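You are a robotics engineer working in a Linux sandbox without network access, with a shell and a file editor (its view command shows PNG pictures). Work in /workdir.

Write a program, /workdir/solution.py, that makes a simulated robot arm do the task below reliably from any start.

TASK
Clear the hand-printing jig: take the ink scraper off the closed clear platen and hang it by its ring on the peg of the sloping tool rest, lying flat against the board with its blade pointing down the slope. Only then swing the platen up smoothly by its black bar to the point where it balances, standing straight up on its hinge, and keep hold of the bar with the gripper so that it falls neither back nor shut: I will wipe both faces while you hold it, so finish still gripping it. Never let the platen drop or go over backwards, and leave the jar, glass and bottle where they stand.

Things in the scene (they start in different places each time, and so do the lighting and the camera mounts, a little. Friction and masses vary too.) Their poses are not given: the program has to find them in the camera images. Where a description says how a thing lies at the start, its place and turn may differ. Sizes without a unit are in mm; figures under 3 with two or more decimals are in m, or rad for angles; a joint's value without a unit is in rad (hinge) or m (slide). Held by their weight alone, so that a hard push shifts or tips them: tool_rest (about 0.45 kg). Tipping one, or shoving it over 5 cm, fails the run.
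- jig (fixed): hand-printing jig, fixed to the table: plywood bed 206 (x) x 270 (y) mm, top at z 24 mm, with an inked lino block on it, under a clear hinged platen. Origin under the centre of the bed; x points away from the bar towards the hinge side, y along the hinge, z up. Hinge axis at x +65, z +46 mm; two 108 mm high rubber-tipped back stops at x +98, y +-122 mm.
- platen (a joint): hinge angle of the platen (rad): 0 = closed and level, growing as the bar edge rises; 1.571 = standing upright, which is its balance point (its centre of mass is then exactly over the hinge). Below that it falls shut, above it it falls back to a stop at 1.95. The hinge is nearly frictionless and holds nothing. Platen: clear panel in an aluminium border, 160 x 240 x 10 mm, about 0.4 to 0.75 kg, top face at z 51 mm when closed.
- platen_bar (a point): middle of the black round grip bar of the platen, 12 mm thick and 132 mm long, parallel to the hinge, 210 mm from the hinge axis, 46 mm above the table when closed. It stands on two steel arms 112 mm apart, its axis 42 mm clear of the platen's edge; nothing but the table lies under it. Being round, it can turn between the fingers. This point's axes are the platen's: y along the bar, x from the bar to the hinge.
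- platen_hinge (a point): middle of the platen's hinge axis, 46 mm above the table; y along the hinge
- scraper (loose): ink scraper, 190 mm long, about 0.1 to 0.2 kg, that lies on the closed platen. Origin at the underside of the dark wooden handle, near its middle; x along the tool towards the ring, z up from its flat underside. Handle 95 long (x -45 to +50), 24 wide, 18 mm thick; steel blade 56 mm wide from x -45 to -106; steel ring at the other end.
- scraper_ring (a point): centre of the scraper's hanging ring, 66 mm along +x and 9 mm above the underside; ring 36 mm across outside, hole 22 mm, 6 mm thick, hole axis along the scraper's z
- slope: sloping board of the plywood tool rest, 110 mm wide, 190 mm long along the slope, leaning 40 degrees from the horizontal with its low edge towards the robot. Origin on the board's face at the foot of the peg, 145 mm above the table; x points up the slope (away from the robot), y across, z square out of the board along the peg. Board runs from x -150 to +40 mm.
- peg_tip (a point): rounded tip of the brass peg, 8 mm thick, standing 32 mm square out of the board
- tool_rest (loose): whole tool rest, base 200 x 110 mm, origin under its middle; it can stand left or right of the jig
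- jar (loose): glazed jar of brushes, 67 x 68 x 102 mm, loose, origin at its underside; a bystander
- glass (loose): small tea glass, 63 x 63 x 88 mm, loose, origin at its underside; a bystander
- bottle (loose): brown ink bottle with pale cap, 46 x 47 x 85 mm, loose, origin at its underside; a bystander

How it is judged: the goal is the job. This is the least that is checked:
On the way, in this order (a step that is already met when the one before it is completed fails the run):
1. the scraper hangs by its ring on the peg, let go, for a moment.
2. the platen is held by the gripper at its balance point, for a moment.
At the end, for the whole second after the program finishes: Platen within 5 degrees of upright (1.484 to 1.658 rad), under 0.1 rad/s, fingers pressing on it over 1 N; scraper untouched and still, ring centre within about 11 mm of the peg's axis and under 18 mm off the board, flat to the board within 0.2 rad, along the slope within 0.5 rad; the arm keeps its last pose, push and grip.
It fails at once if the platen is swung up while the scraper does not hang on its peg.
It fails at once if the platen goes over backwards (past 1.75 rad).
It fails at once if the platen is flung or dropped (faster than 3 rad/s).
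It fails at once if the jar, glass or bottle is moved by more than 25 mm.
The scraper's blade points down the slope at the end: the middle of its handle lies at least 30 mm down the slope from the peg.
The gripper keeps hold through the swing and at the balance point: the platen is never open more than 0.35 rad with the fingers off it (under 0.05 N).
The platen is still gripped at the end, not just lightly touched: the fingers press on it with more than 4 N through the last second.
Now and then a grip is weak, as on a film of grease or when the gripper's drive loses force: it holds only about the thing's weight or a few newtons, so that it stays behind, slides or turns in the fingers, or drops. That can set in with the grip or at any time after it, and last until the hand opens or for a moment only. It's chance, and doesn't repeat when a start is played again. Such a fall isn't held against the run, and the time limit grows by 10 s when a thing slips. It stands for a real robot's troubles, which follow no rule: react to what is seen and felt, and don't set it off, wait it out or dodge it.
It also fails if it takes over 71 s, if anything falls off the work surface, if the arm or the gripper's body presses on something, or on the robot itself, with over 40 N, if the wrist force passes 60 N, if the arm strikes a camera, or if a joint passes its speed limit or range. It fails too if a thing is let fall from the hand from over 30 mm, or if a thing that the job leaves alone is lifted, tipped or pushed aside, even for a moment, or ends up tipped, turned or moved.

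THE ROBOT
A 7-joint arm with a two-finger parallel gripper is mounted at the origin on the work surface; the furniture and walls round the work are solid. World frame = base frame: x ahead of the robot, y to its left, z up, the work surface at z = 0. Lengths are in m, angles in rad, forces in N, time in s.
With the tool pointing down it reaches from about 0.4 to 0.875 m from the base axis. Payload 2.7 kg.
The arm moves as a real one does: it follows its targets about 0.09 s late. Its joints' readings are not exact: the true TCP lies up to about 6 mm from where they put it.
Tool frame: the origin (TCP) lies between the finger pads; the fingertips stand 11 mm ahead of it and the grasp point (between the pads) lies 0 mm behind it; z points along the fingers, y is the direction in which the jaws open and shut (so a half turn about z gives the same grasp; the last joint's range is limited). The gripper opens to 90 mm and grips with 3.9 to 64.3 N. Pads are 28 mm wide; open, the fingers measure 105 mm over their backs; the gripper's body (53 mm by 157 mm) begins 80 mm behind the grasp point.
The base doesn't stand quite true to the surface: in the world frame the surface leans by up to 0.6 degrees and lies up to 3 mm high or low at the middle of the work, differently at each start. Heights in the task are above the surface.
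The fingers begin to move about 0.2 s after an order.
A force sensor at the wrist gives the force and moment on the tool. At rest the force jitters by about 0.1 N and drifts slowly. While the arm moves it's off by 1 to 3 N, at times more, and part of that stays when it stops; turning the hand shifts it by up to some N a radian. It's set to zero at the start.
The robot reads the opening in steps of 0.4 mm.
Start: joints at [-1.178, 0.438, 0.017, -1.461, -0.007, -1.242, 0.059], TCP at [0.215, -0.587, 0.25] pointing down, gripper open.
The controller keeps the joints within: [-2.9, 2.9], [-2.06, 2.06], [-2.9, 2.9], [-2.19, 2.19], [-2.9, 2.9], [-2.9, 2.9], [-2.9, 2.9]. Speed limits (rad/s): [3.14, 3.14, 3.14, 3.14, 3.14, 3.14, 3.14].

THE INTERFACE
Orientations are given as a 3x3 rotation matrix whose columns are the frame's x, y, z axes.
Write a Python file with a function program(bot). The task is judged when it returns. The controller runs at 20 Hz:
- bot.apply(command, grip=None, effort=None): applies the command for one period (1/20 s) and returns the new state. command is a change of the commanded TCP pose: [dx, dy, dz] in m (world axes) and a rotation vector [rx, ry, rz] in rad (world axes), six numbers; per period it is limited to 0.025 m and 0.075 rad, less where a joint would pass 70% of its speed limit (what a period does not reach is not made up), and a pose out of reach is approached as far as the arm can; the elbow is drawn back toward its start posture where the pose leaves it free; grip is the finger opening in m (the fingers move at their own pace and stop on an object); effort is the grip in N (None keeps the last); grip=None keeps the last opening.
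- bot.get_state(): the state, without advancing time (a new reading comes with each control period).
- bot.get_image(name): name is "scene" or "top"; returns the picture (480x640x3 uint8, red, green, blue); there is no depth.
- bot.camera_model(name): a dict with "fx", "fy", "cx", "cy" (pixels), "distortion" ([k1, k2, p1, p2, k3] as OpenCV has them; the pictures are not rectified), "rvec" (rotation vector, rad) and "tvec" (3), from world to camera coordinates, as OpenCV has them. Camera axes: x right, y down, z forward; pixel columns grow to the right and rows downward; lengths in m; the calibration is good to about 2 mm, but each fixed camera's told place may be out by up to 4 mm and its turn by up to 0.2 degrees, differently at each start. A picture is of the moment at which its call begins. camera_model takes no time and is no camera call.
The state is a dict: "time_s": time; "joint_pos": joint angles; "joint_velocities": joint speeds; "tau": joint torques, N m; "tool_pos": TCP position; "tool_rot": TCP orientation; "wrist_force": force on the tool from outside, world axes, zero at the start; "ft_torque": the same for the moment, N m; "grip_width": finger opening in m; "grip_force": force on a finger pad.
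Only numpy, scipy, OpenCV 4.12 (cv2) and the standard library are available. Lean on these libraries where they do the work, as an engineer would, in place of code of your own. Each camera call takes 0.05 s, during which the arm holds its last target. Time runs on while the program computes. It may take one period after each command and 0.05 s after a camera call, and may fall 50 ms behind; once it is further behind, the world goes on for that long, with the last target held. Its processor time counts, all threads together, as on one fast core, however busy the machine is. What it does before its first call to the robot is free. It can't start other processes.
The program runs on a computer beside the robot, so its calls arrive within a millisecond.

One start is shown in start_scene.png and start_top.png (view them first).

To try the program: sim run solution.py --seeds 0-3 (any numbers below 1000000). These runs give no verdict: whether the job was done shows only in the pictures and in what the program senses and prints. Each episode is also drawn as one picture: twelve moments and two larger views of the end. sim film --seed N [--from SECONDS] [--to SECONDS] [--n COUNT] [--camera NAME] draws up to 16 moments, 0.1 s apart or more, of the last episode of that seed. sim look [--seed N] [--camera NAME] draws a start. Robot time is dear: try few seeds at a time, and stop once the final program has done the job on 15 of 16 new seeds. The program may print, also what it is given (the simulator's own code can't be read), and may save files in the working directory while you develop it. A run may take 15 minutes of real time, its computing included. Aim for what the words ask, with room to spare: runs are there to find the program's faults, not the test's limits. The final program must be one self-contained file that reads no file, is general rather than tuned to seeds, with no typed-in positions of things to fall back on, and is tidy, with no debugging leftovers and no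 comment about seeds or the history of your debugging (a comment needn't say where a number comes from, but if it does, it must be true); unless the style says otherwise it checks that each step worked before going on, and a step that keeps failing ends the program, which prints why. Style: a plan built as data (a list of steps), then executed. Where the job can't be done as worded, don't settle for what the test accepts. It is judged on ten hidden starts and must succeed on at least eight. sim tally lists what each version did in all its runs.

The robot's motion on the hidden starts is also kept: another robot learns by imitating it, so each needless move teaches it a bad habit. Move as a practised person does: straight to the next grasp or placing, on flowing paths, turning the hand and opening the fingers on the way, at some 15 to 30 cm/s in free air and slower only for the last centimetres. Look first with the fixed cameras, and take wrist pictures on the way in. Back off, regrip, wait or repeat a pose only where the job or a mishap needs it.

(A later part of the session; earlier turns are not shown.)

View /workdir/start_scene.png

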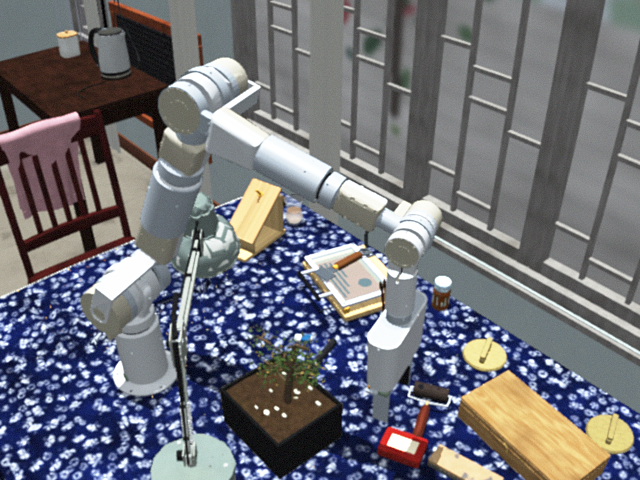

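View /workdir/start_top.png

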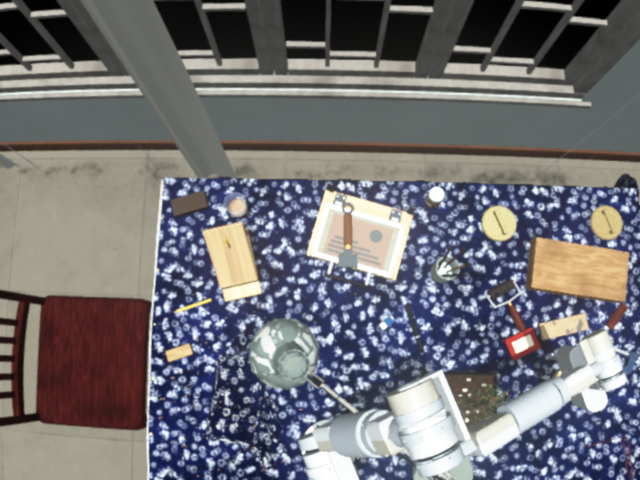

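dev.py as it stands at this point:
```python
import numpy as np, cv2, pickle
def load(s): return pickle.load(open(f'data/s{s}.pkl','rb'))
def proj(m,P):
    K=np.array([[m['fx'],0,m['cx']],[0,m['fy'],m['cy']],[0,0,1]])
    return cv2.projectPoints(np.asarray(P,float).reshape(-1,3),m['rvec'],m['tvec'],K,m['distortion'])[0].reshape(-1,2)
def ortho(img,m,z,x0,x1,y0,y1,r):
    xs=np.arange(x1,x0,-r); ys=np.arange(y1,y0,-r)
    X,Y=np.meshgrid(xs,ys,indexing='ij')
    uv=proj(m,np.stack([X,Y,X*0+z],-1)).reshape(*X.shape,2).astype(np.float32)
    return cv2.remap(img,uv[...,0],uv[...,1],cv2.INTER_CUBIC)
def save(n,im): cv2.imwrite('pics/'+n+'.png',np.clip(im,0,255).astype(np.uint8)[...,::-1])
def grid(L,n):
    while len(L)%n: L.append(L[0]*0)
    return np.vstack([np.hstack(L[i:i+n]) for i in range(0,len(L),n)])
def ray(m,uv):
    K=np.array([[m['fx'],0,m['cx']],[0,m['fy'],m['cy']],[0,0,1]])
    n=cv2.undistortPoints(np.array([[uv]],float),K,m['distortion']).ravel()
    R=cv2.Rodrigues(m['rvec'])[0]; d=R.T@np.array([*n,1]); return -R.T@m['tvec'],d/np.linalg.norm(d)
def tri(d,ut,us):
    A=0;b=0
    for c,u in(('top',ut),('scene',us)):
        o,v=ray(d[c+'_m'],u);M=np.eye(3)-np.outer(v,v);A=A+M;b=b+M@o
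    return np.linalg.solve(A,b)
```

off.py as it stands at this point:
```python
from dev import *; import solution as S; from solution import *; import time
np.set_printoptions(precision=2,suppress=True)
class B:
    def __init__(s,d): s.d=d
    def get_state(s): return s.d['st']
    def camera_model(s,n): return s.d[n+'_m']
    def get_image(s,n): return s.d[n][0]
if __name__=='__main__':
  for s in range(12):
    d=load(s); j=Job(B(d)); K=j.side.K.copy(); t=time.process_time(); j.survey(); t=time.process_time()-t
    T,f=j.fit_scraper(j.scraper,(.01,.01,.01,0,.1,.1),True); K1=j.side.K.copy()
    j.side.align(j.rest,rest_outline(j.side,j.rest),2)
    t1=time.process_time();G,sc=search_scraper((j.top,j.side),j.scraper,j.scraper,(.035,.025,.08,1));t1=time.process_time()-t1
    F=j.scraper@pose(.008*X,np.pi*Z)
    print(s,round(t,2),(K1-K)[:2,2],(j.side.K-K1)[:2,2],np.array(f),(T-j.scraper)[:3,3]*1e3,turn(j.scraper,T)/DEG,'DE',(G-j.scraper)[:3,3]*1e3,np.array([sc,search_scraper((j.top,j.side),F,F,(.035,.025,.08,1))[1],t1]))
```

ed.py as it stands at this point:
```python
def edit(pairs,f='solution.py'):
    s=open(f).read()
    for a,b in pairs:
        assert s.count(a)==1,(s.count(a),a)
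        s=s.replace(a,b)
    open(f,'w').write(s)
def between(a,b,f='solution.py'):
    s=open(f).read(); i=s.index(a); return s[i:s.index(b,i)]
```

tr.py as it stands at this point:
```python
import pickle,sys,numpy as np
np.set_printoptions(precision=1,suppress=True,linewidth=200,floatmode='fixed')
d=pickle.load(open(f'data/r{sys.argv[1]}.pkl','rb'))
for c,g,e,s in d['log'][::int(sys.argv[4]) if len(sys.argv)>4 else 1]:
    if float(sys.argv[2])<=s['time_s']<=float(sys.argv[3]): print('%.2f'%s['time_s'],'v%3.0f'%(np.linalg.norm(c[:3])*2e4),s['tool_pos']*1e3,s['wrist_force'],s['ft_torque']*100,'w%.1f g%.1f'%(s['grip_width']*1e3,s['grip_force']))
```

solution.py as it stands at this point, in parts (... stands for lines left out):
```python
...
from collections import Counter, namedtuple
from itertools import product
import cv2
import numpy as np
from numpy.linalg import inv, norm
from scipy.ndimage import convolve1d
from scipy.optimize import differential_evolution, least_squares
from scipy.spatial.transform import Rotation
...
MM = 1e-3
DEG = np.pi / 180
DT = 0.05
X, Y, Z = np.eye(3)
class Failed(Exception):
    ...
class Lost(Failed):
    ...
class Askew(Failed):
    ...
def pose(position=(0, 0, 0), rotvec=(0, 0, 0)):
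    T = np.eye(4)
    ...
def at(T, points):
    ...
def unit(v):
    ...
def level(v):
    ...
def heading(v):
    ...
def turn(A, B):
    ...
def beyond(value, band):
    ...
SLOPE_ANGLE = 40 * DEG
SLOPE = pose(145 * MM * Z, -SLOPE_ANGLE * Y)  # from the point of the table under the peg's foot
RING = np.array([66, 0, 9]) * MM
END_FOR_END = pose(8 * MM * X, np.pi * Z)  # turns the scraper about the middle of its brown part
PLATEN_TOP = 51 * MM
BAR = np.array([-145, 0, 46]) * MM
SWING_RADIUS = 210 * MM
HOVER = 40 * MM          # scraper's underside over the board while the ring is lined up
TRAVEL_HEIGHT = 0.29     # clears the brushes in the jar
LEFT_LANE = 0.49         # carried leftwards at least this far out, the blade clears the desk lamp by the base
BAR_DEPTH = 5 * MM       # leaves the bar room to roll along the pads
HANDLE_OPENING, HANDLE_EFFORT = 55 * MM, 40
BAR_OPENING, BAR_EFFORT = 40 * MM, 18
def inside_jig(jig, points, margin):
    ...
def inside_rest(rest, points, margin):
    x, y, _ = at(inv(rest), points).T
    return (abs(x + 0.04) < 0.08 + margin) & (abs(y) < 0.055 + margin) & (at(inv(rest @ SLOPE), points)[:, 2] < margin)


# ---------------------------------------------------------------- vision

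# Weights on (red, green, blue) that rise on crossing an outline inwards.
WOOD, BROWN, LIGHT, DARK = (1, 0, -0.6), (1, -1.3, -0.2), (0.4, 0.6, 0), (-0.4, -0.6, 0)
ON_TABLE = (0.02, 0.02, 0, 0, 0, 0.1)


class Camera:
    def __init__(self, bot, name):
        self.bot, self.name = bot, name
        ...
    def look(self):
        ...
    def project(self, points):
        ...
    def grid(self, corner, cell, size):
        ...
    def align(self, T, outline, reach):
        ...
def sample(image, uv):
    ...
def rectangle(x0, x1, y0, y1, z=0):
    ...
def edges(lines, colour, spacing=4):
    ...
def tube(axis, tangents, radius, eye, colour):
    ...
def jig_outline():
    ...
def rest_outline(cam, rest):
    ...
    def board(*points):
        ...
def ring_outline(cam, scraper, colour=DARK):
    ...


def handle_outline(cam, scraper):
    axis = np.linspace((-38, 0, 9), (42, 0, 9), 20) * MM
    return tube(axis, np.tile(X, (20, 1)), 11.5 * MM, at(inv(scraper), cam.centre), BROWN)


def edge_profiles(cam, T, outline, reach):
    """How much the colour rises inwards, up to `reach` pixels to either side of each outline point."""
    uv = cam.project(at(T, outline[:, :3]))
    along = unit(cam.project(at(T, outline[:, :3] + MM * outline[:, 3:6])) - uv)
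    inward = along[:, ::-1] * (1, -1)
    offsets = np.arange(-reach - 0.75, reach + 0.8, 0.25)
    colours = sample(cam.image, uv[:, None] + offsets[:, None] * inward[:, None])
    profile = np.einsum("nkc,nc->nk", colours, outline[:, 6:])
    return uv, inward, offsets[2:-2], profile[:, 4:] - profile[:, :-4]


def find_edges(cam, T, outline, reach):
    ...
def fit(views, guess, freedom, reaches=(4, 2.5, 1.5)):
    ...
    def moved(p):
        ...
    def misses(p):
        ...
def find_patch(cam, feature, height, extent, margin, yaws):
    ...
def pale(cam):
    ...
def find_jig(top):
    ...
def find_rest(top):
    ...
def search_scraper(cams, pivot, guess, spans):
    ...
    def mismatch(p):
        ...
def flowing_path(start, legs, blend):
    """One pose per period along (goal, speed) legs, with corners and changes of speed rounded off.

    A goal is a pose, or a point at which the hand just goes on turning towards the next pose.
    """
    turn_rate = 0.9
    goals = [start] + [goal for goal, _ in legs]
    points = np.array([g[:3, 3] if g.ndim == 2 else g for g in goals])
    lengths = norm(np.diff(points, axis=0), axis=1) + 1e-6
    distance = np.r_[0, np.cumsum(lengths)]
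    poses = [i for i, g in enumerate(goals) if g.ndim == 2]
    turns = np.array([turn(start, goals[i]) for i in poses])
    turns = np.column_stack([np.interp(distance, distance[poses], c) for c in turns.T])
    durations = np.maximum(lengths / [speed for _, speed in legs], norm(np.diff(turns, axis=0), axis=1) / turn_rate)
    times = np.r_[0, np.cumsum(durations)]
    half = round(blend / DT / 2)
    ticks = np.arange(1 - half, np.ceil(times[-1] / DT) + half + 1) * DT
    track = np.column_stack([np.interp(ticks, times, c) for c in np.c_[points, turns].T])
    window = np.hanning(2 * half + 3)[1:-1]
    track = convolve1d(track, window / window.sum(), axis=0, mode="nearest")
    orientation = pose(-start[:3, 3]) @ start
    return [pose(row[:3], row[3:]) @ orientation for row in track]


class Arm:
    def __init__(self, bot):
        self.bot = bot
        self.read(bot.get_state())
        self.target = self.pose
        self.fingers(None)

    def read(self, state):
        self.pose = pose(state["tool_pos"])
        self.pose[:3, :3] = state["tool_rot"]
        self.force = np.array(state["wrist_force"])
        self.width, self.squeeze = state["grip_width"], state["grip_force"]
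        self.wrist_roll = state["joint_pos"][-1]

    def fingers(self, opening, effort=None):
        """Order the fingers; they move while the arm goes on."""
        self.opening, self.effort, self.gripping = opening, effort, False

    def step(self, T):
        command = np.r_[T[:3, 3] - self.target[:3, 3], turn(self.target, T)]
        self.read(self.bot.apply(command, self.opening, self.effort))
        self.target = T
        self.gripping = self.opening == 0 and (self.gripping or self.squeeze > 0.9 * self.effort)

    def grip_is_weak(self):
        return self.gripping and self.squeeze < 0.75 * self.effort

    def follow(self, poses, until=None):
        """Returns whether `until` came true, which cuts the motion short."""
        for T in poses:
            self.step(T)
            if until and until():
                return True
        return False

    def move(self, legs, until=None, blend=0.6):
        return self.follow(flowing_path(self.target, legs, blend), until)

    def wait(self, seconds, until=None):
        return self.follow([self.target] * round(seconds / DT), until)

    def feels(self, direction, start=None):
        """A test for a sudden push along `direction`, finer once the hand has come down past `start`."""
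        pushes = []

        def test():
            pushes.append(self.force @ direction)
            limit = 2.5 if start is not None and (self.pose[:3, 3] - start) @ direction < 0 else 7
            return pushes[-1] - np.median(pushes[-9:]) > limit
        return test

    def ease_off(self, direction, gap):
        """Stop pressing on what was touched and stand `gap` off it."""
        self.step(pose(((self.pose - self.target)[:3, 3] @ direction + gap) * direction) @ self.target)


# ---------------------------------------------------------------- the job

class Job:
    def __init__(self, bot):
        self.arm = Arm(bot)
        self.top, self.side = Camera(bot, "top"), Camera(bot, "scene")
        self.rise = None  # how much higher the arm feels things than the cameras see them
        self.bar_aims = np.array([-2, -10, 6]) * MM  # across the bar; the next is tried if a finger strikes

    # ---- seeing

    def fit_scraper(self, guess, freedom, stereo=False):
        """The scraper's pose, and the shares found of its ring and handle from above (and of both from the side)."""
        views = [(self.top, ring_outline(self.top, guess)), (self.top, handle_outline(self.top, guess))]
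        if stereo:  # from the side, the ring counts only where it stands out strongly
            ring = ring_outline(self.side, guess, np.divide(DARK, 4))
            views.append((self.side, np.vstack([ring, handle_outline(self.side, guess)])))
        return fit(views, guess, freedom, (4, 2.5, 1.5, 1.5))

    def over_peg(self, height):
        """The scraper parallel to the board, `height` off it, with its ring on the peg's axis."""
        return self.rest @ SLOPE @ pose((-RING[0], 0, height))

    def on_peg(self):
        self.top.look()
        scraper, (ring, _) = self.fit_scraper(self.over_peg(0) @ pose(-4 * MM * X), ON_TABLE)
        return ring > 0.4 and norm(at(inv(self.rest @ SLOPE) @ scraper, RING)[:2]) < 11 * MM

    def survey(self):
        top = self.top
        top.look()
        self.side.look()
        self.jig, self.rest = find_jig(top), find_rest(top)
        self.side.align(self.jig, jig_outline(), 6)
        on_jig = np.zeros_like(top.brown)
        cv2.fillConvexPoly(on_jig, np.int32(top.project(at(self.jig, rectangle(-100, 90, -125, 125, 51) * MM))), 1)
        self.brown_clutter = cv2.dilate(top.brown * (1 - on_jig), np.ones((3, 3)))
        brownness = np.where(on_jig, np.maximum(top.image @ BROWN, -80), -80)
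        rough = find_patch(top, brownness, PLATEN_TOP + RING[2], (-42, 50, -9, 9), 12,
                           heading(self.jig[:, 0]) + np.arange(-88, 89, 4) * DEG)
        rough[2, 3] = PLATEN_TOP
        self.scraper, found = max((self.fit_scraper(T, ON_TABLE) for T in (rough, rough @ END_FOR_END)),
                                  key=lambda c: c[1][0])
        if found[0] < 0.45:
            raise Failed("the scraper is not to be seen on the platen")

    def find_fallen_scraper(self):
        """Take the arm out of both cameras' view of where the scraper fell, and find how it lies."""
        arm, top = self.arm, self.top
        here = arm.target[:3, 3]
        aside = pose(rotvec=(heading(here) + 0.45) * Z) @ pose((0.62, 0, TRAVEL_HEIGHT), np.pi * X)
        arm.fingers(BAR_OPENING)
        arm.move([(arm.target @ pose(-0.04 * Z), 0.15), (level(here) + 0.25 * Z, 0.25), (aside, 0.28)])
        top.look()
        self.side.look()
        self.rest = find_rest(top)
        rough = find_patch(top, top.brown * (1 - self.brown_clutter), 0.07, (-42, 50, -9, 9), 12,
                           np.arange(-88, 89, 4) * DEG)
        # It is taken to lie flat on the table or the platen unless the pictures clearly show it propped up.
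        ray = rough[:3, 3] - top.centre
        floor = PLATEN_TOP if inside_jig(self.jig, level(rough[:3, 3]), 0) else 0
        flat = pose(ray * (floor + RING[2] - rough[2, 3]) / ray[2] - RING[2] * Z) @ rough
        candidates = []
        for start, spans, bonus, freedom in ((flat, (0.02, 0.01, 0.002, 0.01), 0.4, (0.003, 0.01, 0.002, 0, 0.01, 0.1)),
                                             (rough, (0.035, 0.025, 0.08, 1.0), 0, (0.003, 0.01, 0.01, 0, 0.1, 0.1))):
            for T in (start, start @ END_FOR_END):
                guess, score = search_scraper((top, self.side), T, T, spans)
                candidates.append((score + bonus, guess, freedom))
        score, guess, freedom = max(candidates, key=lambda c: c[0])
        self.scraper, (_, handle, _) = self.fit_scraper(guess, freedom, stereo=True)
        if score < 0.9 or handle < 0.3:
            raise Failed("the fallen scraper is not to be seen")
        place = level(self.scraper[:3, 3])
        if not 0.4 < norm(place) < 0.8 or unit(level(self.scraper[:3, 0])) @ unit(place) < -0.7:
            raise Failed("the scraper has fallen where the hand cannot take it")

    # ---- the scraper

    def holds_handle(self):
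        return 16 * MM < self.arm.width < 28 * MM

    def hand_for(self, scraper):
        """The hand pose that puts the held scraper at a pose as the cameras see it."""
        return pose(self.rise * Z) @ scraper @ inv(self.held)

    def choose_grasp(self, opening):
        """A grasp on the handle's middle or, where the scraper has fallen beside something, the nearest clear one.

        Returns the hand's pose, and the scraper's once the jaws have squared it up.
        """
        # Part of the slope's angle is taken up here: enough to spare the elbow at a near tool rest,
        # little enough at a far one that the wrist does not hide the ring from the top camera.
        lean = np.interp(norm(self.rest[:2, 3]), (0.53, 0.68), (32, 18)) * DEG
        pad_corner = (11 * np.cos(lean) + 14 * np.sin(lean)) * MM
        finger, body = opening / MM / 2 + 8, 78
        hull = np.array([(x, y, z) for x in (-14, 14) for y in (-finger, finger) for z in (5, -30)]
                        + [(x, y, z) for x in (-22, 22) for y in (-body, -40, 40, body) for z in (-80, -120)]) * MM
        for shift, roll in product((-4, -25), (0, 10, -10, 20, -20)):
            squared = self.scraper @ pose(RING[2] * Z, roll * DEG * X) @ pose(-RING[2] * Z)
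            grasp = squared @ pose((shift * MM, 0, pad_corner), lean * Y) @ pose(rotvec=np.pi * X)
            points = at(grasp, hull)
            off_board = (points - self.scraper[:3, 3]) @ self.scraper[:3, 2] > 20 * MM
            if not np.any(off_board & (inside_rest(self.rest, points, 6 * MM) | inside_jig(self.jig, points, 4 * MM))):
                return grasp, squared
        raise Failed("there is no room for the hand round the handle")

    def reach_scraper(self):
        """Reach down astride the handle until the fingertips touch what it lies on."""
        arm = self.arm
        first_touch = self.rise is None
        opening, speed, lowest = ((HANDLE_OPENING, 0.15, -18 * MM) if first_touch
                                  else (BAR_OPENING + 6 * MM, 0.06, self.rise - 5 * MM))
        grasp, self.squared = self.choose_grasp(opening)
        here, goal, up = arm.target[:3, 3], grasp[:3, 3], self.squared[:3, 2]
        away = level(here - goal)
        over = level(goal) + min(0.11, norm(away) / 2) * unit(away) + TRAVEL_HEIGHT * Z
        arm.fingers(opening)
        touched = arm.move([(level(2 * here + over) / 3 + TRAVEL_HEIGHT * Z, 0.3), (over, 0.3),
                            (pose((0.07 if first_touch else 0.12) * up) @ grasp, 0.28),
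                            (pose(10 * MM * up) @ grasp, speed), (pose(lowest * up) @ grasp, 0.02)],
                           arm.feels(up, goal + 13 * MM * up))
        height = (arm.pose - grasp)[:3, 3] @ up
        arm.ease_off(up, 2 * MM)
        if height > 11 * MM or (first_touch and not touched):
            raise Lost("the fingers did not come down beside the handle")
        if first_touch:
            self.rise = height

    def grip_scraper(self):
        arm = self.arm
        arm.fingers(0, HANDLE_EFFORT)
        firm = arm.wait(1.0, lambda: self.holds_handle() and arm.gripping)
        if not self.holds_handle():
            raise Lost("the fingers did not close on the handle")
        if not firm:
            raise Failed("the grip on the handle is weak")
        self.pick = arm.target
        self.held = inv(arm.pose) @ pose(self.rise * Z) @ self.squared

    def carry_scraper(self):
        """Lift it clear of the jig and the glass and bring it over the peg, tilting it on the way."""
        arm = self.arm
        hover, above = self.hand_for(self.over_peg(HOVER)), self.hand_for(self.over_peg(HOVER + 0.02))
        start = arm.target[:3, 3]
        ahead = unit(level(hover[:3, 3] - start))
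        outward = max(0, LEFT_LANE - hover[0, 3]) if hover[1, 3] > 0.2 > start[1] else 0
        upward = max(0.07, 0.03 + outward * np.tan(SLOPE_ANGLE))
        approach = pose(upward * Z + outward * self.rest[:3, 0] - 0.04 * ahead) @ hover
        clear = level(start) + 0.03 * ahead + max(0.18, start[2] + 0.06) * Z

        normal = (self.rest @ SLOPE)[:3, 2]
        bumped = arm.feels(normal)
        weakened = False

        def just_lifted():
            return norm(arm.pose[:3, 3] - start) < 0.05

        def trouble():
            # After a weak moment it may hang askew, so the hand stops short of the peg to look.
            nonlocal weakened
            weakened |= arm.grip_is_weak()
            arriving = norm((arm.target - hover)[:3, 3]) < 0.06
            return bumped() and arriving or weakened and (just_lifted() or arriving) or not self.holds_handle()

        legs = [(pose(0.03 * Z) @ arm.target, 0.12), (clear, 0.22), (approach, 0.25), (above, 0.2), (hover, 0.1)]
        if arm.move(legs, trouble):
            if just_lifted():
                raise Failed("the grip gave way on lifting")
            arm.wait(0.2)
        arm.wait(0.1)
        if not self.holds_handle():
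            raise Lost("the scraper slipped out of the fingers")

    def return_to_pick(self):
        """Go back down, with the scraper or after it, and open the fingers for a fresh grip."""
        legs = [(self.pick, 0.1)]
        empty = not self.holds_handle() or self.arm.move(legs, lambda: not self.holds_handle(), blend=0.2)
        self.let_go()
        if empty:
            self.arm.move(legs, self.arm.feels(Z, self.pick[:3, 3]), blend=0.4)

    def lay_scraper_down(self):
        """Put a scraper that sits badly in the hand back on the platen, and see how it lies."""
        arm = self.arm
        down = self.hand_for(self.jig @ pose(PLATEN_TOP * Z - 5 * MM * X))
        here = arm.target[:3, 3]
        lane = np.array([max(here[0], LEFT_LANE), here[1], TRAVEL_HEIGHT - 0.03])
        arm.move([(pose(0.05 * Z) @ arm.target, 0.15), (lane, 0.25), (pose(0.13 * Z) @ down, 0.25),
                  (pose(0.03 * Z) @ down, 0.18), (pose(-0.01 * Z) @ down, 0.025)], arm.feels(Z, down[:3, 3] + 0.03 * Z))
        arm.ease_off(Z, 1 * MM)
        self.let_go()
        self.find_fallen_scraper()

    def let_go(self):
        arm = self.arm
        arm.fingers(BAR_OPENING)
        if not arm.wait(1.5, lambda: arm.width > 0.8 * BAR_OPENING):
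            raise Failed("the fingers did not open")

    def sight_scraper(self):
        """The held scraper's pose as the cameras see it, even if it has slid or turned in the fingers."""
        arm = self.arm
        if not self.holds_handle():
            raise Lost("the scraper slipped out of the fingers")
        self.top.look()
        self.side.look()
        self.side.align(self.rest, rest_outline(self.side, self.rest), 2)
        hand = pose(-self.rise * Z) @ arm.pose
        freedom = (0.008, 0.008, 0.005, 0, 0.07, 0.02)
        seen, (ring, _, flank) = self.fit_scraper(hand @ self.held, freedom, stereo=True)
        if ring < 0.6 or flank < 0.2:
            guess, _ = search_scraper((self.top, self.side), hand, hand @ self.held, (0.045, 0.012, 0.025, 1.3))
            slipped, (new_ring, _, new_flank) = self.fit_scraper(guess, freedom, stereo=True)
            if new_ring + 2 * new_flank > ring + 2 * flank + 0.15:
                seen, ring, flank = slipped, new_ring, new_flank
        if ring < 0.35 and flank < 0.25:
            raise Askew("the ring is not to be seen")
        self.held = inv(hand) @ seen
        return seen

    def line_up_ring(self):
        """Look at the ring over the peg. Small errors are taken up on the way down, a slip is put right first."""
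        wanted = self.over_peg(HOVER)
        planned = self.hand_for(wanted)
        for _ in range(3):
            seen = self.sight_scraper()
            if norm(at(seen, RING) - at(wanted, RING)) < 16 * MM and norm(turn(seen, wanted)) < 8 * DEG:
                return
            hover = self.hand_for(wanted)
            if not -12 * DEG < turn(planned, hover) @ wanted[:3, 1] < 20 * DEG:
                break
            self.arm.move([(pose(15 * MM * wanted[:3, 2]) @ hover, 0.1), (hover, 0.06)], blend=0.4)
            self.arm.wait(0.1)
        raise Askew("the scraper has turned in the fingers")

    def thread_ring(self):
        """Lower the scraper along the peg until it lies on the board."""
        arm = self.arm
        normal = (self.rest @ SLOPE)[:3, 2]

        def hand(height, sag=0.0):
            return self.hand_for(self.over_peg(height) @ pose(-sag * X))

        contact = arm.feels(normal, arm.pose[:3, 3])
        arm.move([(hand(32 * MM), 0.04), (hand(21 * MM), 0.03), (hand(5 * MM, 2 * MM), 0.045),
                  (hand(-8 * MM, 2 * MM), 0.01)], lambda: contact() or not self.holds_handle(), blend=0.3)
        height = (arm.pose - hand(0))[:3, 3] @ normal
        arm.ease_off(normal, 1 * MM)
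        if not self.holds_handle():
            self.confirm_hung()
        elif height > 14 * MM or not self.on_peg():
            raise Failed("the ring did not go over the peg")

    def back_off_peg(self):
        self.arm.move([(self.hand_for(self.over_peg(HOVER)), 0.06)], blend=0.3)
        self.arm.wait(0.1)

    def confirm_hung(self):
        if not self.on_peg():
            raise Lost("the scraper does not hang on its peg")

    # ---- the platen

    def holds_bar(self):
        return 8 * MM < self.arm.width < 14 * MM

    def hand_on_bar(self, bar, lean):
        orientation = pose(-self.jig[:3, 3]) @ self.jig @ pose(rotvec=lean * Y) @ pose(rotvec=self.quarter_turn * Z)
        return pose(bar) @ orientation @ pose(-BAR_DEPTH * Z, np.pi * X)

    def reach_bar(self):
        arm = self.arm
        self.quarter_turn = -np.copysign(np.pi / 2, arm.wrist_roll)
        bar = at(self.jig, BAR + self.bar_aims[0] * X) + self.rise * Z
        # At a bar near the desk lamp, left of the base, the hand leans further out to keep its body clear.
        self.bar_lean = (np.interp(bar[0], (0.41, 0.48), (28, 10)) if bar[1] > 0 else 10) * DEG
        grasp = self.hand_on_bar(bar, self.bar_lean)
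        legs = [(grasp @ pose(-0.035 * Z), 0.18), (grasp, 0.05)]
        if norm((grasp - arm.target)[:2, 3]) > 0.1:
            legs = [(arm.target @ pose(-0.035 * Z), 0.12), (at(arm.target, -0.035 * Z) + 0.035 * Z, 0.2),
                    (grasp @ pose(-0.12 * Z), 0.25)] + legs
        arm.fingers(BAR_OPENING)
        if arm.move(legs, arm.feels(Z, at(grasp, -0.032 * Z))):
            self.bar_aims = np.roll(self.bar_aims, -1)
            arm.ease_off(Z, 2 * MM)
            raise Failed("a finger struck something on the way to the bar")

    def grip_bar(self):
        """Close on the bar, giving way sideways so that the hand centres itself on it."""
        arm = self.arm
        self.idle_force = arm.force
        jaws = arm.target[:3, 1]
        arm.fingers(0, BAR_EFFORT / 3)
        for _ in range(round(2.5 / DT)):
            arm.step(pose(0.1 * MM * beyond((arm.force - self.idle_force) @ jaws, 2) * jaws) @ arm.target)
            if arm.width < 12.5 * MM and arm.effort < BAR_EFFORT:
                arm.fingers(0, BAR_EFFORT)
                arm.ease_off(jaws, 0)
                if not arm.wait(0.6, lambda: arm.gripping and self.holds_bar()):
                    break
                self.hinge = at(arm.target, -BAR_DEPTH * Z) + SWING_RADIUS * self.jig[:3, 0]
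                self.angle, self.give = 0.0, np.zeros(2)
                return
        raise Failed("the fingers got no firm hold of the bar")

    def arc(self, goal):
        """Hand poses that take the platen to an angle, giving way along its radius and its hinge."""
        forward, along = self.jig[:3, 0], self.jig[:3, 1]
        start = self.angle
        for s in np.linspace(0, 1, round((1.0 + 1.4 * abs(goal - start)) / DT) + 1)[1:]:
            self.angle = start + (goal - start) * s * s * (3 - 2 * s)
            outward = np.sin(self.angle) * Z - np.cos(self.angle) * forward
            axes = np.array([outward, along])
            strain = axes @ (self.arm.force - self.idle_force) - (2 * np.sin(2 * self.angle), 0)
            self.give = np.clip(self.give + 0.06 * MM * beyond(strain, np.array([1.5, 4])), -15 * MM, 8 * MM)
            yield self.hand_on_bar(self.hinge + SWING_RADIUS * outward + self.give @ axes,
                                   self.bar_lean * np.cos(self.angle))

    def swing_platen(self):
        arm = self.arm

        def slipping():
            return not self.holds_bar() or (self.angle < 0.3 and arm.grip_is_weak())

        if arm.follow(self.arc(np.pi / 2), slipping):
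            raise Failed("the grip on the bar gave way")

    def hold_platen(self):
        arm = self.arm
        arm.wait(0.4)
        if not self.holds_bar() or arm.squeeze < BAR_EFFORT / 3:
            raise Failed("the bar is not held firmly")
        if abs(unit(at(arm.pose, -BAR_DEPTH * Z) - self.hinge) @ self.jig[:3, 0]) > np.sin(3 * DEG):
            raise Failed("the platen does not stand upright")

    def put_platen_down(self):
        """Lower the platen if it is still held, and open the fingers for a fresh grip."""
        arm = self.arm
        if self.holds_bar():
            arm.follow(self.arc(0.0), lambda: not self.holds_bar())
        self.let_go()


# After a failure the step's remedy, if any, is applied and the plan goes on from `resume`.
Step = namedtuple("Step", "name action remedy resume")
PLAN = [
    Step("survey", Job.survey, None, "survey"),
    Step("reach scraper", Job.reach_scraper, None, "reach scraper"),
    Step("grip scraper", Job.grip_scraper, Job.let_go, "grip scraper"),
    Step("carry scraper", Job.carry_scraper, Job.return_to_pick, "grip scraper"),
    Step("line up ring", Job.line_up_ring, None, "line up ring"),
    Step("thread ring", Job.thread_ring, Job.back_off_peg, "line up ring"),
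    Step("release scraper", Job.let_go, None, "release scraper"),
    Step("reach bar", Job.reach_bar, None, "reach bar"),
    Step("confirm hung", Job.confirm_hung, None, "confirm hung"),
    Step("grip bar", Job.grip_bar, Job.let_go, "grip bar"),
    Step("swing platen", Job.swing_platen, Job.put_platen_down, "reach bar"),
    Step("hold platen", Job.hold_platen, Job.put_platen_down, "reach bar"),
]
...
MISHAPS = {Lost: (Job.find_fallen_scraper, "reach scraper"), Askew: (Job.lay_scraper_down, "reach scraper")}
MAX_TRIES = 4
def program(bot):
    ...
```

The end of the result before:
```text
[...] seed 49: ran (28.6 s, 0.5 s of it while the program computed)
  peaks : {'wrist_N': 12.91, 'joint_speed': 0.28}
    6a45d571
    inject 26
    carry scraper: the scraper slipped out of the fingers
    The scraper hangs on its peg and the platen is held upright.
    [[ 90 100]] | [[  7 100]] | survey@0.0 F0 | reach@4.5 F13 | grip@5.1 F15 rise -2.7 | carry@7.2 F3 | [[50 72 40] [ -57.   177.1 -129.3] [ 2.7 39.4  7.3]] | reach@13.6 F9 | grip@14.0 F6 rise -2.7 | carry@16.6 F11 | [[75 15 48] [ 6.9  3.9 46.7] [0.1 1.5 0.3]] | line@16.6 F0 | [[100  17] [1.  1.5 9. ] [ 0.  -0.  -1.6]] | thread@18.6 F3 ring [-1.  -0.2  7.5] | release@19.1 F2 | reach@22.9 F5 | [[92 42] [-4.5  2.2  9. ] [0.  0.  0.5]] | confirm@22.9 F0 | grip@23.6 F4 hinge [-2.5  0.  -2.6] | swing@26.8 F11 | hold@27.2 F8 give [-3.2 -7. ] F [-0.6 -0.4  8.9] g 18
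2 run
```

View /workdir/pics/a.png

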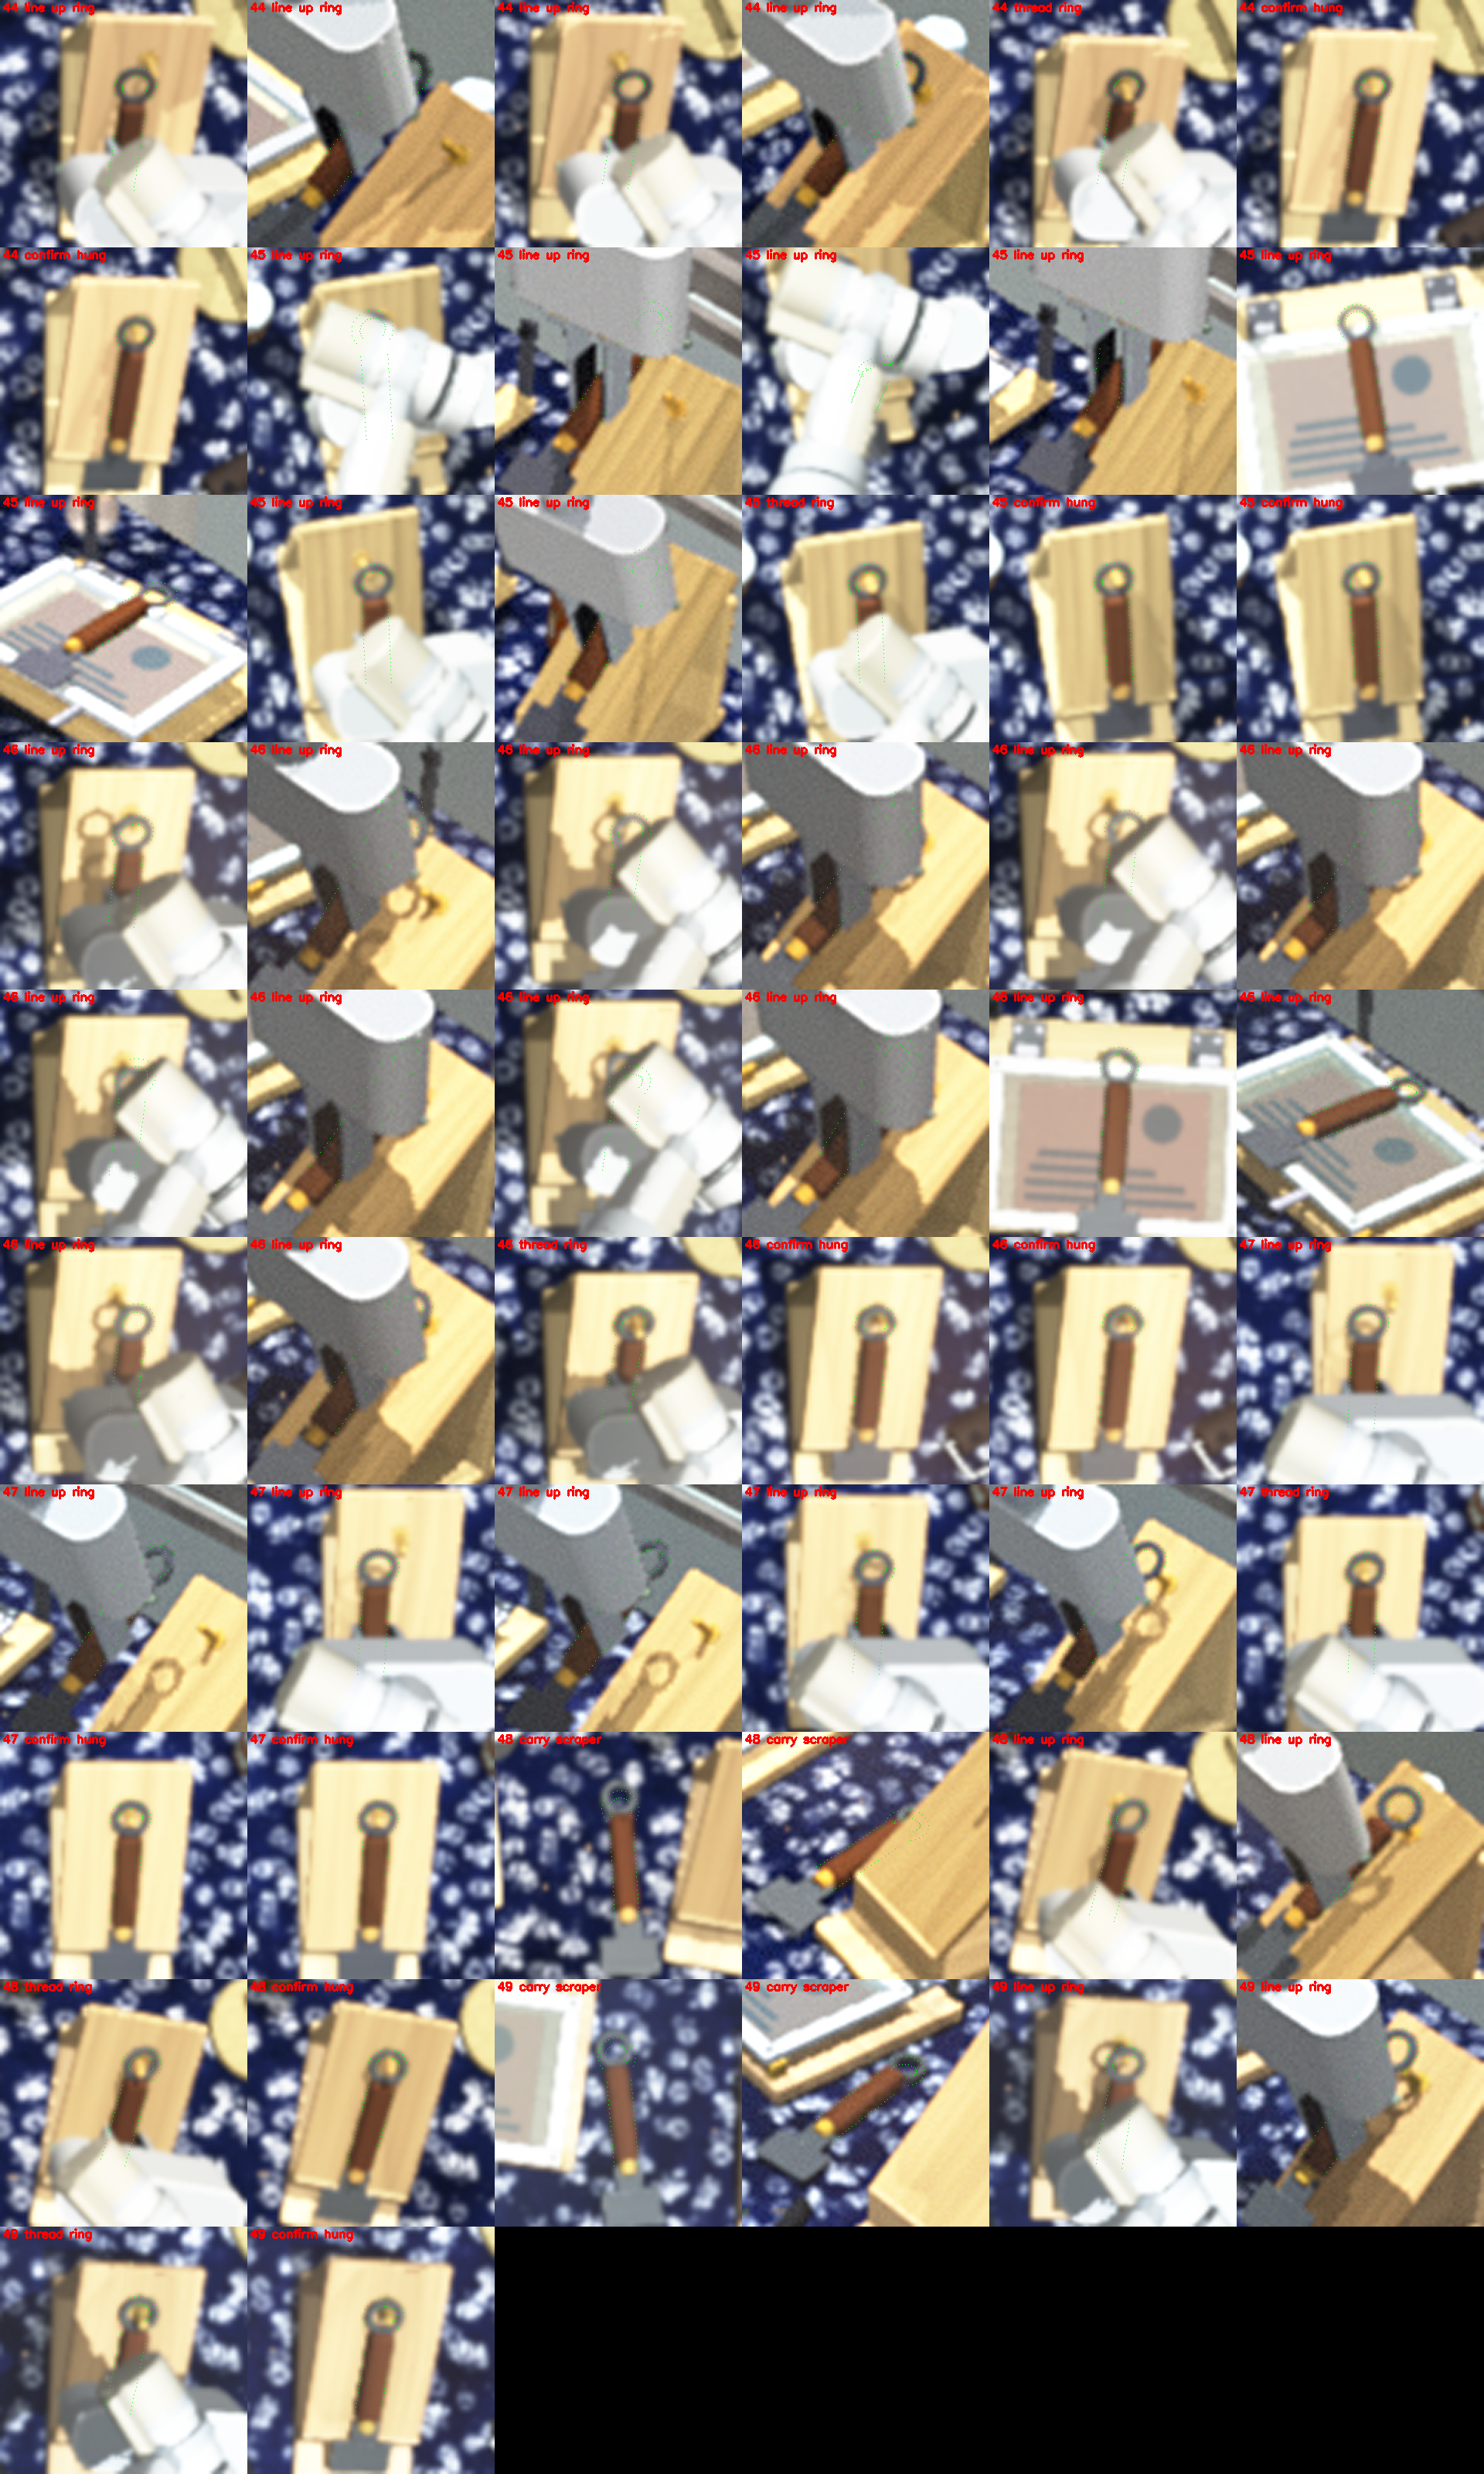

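```bash
cd /workdir; cat > t3.py <<'E'
from dev import *; from solution import *; import glob
from off import B
np.set_printoptions(precision=1,suppress=True,linewidth=200,floatmode='fixed')
R=[]
for f in sorted(glob.glob('data/r*.pkl')):
    d=pickle.load(open(f,'rb')); M=d['marks']
    names=[m[1] for m in M]
    if 'line up ring' not in names: continue
    k=names.index('line up ring')
    d['top']=[d['im'][0][2]];d['scene']=[d['im'][1][2]];d['st']=d['im'][0][1]
    j=Job(B(d)); j.survey(); vars(j).update(M[k-1][2])
    a,b=[i for i in d['im'] if i[3]=='line up ring'][:2]
    d['top']=[a[2]];d['scene']=[b[2]]; j.arm.read(a[1]); h0=j.held
    F=[];fs=j.fit_scraper
    def g(*a,**k): r=fs(*a,**k);F.append(np.int32(np.array(r[1])*100));return r
    j.fit_scraper=g
    try: j.sight_scraper()
    except Failed as e: print(f,e);continue
    z=np.nan
    if names[k+1]=='thread ring' and names[k+2].startswith('release'):
        j.arm.read([l[3] for l in d['log'] if l[3]['time_s']<=M[k+1][0]][-1]); z=at(inv(j.rest@SLOPE)@pose(-j.rise*Z)@j.arm.pose@j.held,RING)[2]*1e3-9
    D=inv(h0)@j.held; p=turn(np.eye(4),D)[1]/DEG; R.append((p,z))
    print(f[6:-4],(at(D,RING)-RING)*1e3,'pitch %.1f zerr %.1f'%(p,z),*F)
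print(np.nanmean(R,0),np.nanstd(R,0))
E
python3 t3.py > o1; python3 - <<'E'
from ed import *
edit([
("def edge_profiles(",'''def side_outline(cam, scraper):
    """All of the scraper that may show beside the hand. Its metal counts only where it stands out strongly."""
    centre = np.array([-48, 0, 9]) * MM
    view = unit(at(inv(scraper), cam.centre) - centre)
    spokes = Rotation.from_rotvec(np.outer(np.arange(12) * 30 * DEG, view)).apply(unit(np.cross(view, X)))
    ferrule = np.c_[centre + 8.5 * MM * spokes, np.cross(view, spokes), np.tile(BRASS, (12, 1))]
    steel = np.divide(DARK, 4)
    blade = edges([[(-70, 28, 1), (-106, 28, 1), (-106, -28, 1), (-70, -28, 1)]], steel, spacing=7)
    return np.vstack([ring_outline(cam, scraper, steel), handle_outline(cam, scraper), ferrule, blade])


def edge_profiles('''),
(between("        if stereo:  #","        return fit(views"),"        if stereo:\n            views.append((self.side, side_outline(self.side, guess)))\n"),
("(and of both from the side)","(and of its side view)"),
("WOOD, BROWN, LIGHT, DARK = (1, 0, -0.6), (1, -1.3, -0.2), (0.4, 0.6, 0), (-0.4, -0.6, 0)","WOOD, BROWN, BRASS = (1, 0, -0.6), (1, -1.3, -0.2), (0, 0.7, -0.7)\nLIGHT, DARK = (0.4, 0.6, 0), (-0.4, -0.6, 0)"),
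])
E
python3 t3.py > o2; pr -m -t -w 190 o1 o2; python3 tr.py 45 28.4 36 3
```

```text
0 [-2.5	 4.0 -1.4] pitch -0.5 zerr -1.0 [67 10 51]					       0 [-2.5	4.1 -1.4] pitch 2.1 zerr -1.0 [65  7 47]
1 [-1.2	 9.4 -1.3] pitch 0.7 zerr -2.7 [100  40	 43]					       1 [-1.2	9.3 -1.4] pitch 1.1 zerr -2.8 [100  40	38]
10 [-5.9  9.3 -0.8] pitch -0.5 zerr -0.6 [100  37  40]					       10 [-6.2	 9.4 -1.0] pitch -0.2 zerr -0.8 [100  30  35]
2 [-0.7	 6.1 -3.0] pitch 0.1 zerr -2.8 [87 25 55]					       2 [-0.5	6.2 -3.1] pitch 0.6 zerr -2.9 [85 25 44]
22 [-2.5  1.4 -5.5] pitch 1.0 zerr 0.6 [95 52 20]					       22 [-2.4	 1.7 -6.1] pitch -2.9 zerr 0.1 [95 57 18] [82 80  5]
24 [ 4.4 10.8  0.1] pitch 1.3 zerr -2.2 [85 55 56]					       24 [ 4.6 10.7  0.3] pitch 0.6 zerr -1.9 [82 55 51]
26 [2.5 4.6 3.8] pitch -2.4 zerr -1.4 [90 50 35]					       26 [2.5 4.6 3.8] pitch -2.4 zerr -1.4 [90 50 25]
27 [-4.8  4.3 -2.6] pitch -0.2 zerr -1.8 [100  47  43]					       27 [-4.8	 4.3 -2.6] pitch -0.2 zerr -1.8 [100  47  37]
28 [-6.9 10.4 -4.4] pitch -0.9 zerr -4.4 [87 42 37]					       28 [-6.6 10.4 -4.1] pitch -1.5 zerr -4.1 [90 42 32]
29 [-2.2  5.3  0.6] pitch -0.9 zerr -6.2 [80 40 33]					       29 [-2.3	 5.4  0.6] pitch -1.6 zerr -6.1 [80 40 28]
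3 [ 0.4 -0.0 -1.9] pitch 0.7 zerr -0.8 [87 27 38]					       3 [ 0.3 -0.1 -2.1] pitch 1.5 zerr -1.0 [87 27 38]
30 [ 1.1 -0.8 -0.7] pitch 0.9 zerr 0.4 [100  45	 27]					       30 [ 1.6 -0.7 -0.1] pitch 0.1 zerr 1.0 [100  50	32]
31 [-1.4  7.5 -5.4] pitch 1.1 zerr 1.5 [100  40	 30]					       31 [-1.8	 7.4 -6.2] pitch 2.6 zerr 0.7 [97 32 29]
4 [-0.9	 3.3 -1.0] pitch -0.6 zerr -5.8 [92 57 52]					       4 [-1.2	3.3 -1.1] pitch -0.1 zerr -5.9 [92 60 43]
40 [ 5.8 -3.7  3.4] pitch -3.4 zerr 0.5 [92 45 48]					       40 [ 5.9 -3.8  3.5] pitch -3.1 zerr 0.6 [95 45 47]
41 [ 7.4  2.2 -3.6] pitch 5.7 zerr -1.3 [77 60 53]					       41 [ 7.4	 2.4 -3.7] pitch 4.3 zerr -1.4 [72 57 40]
43 [-2.4  3.8 -2.0] pitch -0.2 zerr 5.3 [92 45 16] [87 35 15]				       43 [-3.6	 3.4 -3.5] pitch 0.4 zerr 3.8 [92 42 20]
44 [-16.3   3.4	 -5.3] pitch 0.1 zerr 0.7 [100	40  32]					       44 [-16.4   3.2	-5.5] pitch 0.7 zerr 0.4 [100  40  32]
data/r45.pkl the ring is not to be seen							       data/r45.pkl the ring is not to be seen
46 [-10.1   0.9	  4.4] pitch -8.4 zerr nan [92 47 20]					       46 [-10.3   0.9	 4.3] pitch -7.7 zerr nan [92 47 12] [92 42 13]
47 [-15.9   5.6	 -5.7] pitch 1.3 zerr 1.1 [97 37  8] [97 35 18]				       47 [-16.4   5.7	-5.9] pitch 1.4 zerr 0.8 [97 35	 9] [95 35 27]
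48 [  5.8  -4.7 -11.0] pitch 1.8 zerr 2.4 [62 55 50]					       48 [  5.8  -4.7 -11.0] pitch 2.3 zerr 2.4 [62 55 49]
49 [ 6.3  3.7 -3.2] pitch 1.6 zerr -1.5 [75 15 48]					       49 [ 6.3	 3.8 -3.2] pitch 1.7 zerr -1.5 [77 15 43]
5 [ 1.3	 4.2 -0.4] pitch 1.2 zerr -1.6 [77 45 51]					       5 [ 1.8	4.1 -0.1] pitch 1.5 zerr -1.3 [80 45 47]
6 [ 2.6 -0.0  0.2] pitch -1.9 zerr 2.2 [100  52	 22]					       6 [-1.0 -1.6 -5.1] pitch 1.2 zerr -3.0 [100  40	36]
7 [-6.4	 5.1 -4.6] pitch 0.7 zerr -0.7 [62 35 48]					       7 [-5.8	5.1 -4.3] pitch 0.5 zerr -0.4 [70 35 46]
8 [ 0.4	 1.7 -2.8] pitch 0.5 zerr -0.1 [95 10 53]					       8 [ 0.2	1.6 -2.9] pitch 1.2 zerr -0.2 [92 12 48]
9 [-5.5	 3.9 -7.6] pitch 0.7 zerr 0.3 [100   5	56]					       9 [-5.7	3.9 -7.8] pitch 2.7 zerr 0.1 [100   2  55]
[-0.0 -0.8] [2.3 2.4]									       [ 0.3 -1.1] [2.3 2.2]
28.46 v 20 [433.4  43.4  40.1] [-9.6 -0.4 12.4] [-17.1 221.5  -9.3] w15.9 g6.0
28.61 v 20 [432.6  43.3  40.3] [-8.7 -0.5 15.2] [-19.0 219.7  -8.4] w14.4 g6.0
28.76 v 28 [431.4  43.1  40.4] [-3.9  0.1  7.8] [ -4.3  72.3 -15.3] w11.6 g18.0
28.91 v 14 [431.4  43.1  40.4] [-1.7  0.1  7.8] [ -4.8  31.4 -14.2] w11.6 g18.0
29.06 v 41 [431.4  43.1  40.7] [ 0.7 -0.7 -2.7] [-13.8 -81.8  -7.5] w11.6 g18.0
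29.21 v 64 [431.5  43.1  47.4] [-0.2 -1.2 -3.2] [-19.1 -62.6  -5.7] w11.6 g18.0
29.36 v 85 [432.4  43.2  59.6] [-1.3 -1.8 -2.6] [-24.7 -42.2  -4.9] w11.6 g18.0
29.51 v103 [434.3  43.5  73.8] [-0.7 -2.3 -2.8] [-28.2 -37.4  -3.8] w11.6 g18.0
29.66 v118 [437.8  43.9  89.8] [-1.2 -1.6 -2.9] [-32.9 -42.1  -1.0] w11.6 g18.0
29.81 v131 [443.0  44.6 107.2] [-0.6 -0.8 -2.4] [-38.3 -50.3   0.8] w11.6 g18.0
29.96 v140 [450.4  45.6 125.7] [-0.8 -2.8 -3.6] [-44.4 -49.0   2.1] w11.6 g18.0
30.11 v147 [459.9  46.8 144.4] [-1.2 -3.2 -2.5] [-53.1 -30.1   5.4] w11.6 g18.0
30.26 v152 [471.6  48.3 163.0] [-3.9 -3.8 -2.0] [-63.7   2.2   4.8] w11.6 g18.0
30.41 v154 [485.5  50.2 180.7] [-5.1 -4.8  0.9] [-82.0  62.3   7.5] w11.6 g18.0
30.56 v153 [501.2  52.3 197.3] [-5.9 -5.2  3.1] [-112.1   99.8   13.3] w11.6 g18.0
30.71 v150 [518.6  54.6 212.1] [-7.1 -8.3  4.1] [-166.1  112.2   24.5] w11.6 g18.0
30.86 v144 [538.3  57.2 225.9] [ 2.3 -9.4 -8.8] [-176.4 -113.6   25.4] w11.6 g18.0
31.01 v135 [557.1  59.6 236.2] [ 1.4 -8.8 -6.2] [-164.4  -69.3   15.1] w11.6 g18.0
31.16 v121 [574.5  61.9 243.7] [-3.0 -7.7  2.7] [-146.8   38.3    3.1] w11.6 g18.0
31.31 v107 [591.8  64.1 249.5] [-3.0 -6.3  3.1] [-110.8   51.5   -3.2] w11.6 g18.0
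31.46 v 90 [608.1  66.2 252.9] [-2.8 -1.0  8.7] [-16.9  65.0 -12.1] w11.6 g18.0
31.61 v 71 [621.2  67.9 254.2] [-4.1 -0.1  7.0] [ 13.4  54.2 -12.2] w11.6 g18.0
31.76 v 49 [631.6  69.3 254.6] [-3.4  0.0  4.1] [  2.0  39.8 -13.6] w11.6 g18.0
31.91 v 24 [638.7  70.2 254.6] [-2.8  0.3  5.0] [  6.7  30.7 -15.1] w11.6 g18.0
32.06 v  0 [641.8  70.6 254.5] [-2.7  1.0  6.3] [ 22.6  31.0 -15.0] w11.6 g18.0
32.21 v  0 [642.2  70.7 254.5] [-3.0  1.1  6.5] [ 20.6  33.2 -15.2] w11.6 g18.0
32.36 v  0 [642.2  70.7 254.5] [-3.0  1.1  6.5] [ 19.9  33.3 -14.6] w11.6 g18.0
32.51 v 15 [642.3  70.7 254.5] [-3.0  1.2  5.9] [ 18.4  33.0 -15.6] w11.6 g18.0
32.66 v 41 [642.3  70.7 254.5] [-3.0  1.2  5.8] [ 19.0  32.2 -17.3] w11.6 g18.0
32.81 v 65 [639.8  70.3 254.4] [-1.9  2.2  9.3] [ 62.2   2.2 -18.9] w11.6 g18.0
32.96 v 86 [630.5  69.1 253.9] [-1.8  3.3  6.2] [ 77.8  -9.7 -24.1] w11.6 g18.0
33.11 v105 [617.0  67.3 252.2] [-1.9  1.9  4.6] [ 65.8 -10.6 -25.4] w11.6 g18.0
33.26 v121 [597.5  64.7 248.1] [-2.1  5.4  2.2] [109.0  -5.2 -30.7] w11.6 g18.0
33.41 v134 [577.7  62.0 242.6] [-1.9  5.4  0.6] [116.0 -16.6 -31.8] w11.6 g18.0
33.56 v144 [558.6  59.4 235.7] [-2.0  4.3  0.3] [117.3 -18.0 -33.9] w11.6 g18.0
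33.71 v151 [539.1  56.7 226.2] [-2.7  5.5 -0.6] [115.2 -20.5 -35.9] w11.6 g18.0
33.86 v155 [518.9  54.1 213.8] [ 1.1  5.0 -3.9] [113.2 -81.2 -38.4] w11.6 g18.0
34.01 v156 [501.4  51.8 200.0] [ 0.2  4.2 -4.6] [114.7 -92.6 -41.5] w11.6 g18.0
34.16 v154 [487.2  49.9 185.9] [ 3.3  5.8 -4.8] [ 117.2 -135.6  -42.0] w11.6 g18.0
34.31 v149 [472.9  48.0 168.2] [-1.8  4.8 -1.7] [112.2 -61.8 -46.7] w11.6 g18.0
34.46 v143 [460.6  46.4 148.9] [-2.0  4.6 -0.2] [115.5 -31.4 -50.7] w11.6 g18.0
34.61 v134 [451.3  45.2 129.6] [-3.1  4.8 -1.4] [114.5 -44.5 -50.8] w11.6 g18.0
34.76 v122 [444.6  44.3 111.1] [-2.1  4.6 -0.1] [112.2 -60.7 -51.1] w11.6 g18.0
34.91 v107 [440.1  43.7  93.6] [-0.6  5.2 -0.6] [110.9 -74.9 -51.4] w11.6 g18.0
35.06 v 90 [437.5  43.4  77.4] [-0.5  5.1 -1.2] [115.8 -85.9 -51.6] w11.6 g18.0
35.21 v 71 [436.2  43.2  63.9] [ 0.5  4.4 -1.1] [ 113.9 -100.9  -51.9] w11.6 g18.0
35.36 v 48 [435.9  43.2  53.8] [ 1.1  5.0 -1.1] [112.5 -99.7 -52.0] w11.6 g18.0
35.51 v 23 [435.3  42.7  50.3] [ 0.3  5.7 30.5] [ 74.5 151.7 -54.2] w11.6 g18.0
35.66 v  0 [434.7  42.3  48.5] [-2.1  4.3 32.0] [ 56.2 222.6 -50.6] w11.6 g18.0
35.81 v  0 [434.7  42.2  48.4] [-2.5  4.9 31.7] [ 65.4 227.2 -55.1] w11.6 g18.0
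35.96 v  0 [434.8  41.6  44.5] [-1.3 -0.5  0.5] [  4.8 -30.5   3.2] w24.8 g0.0
```

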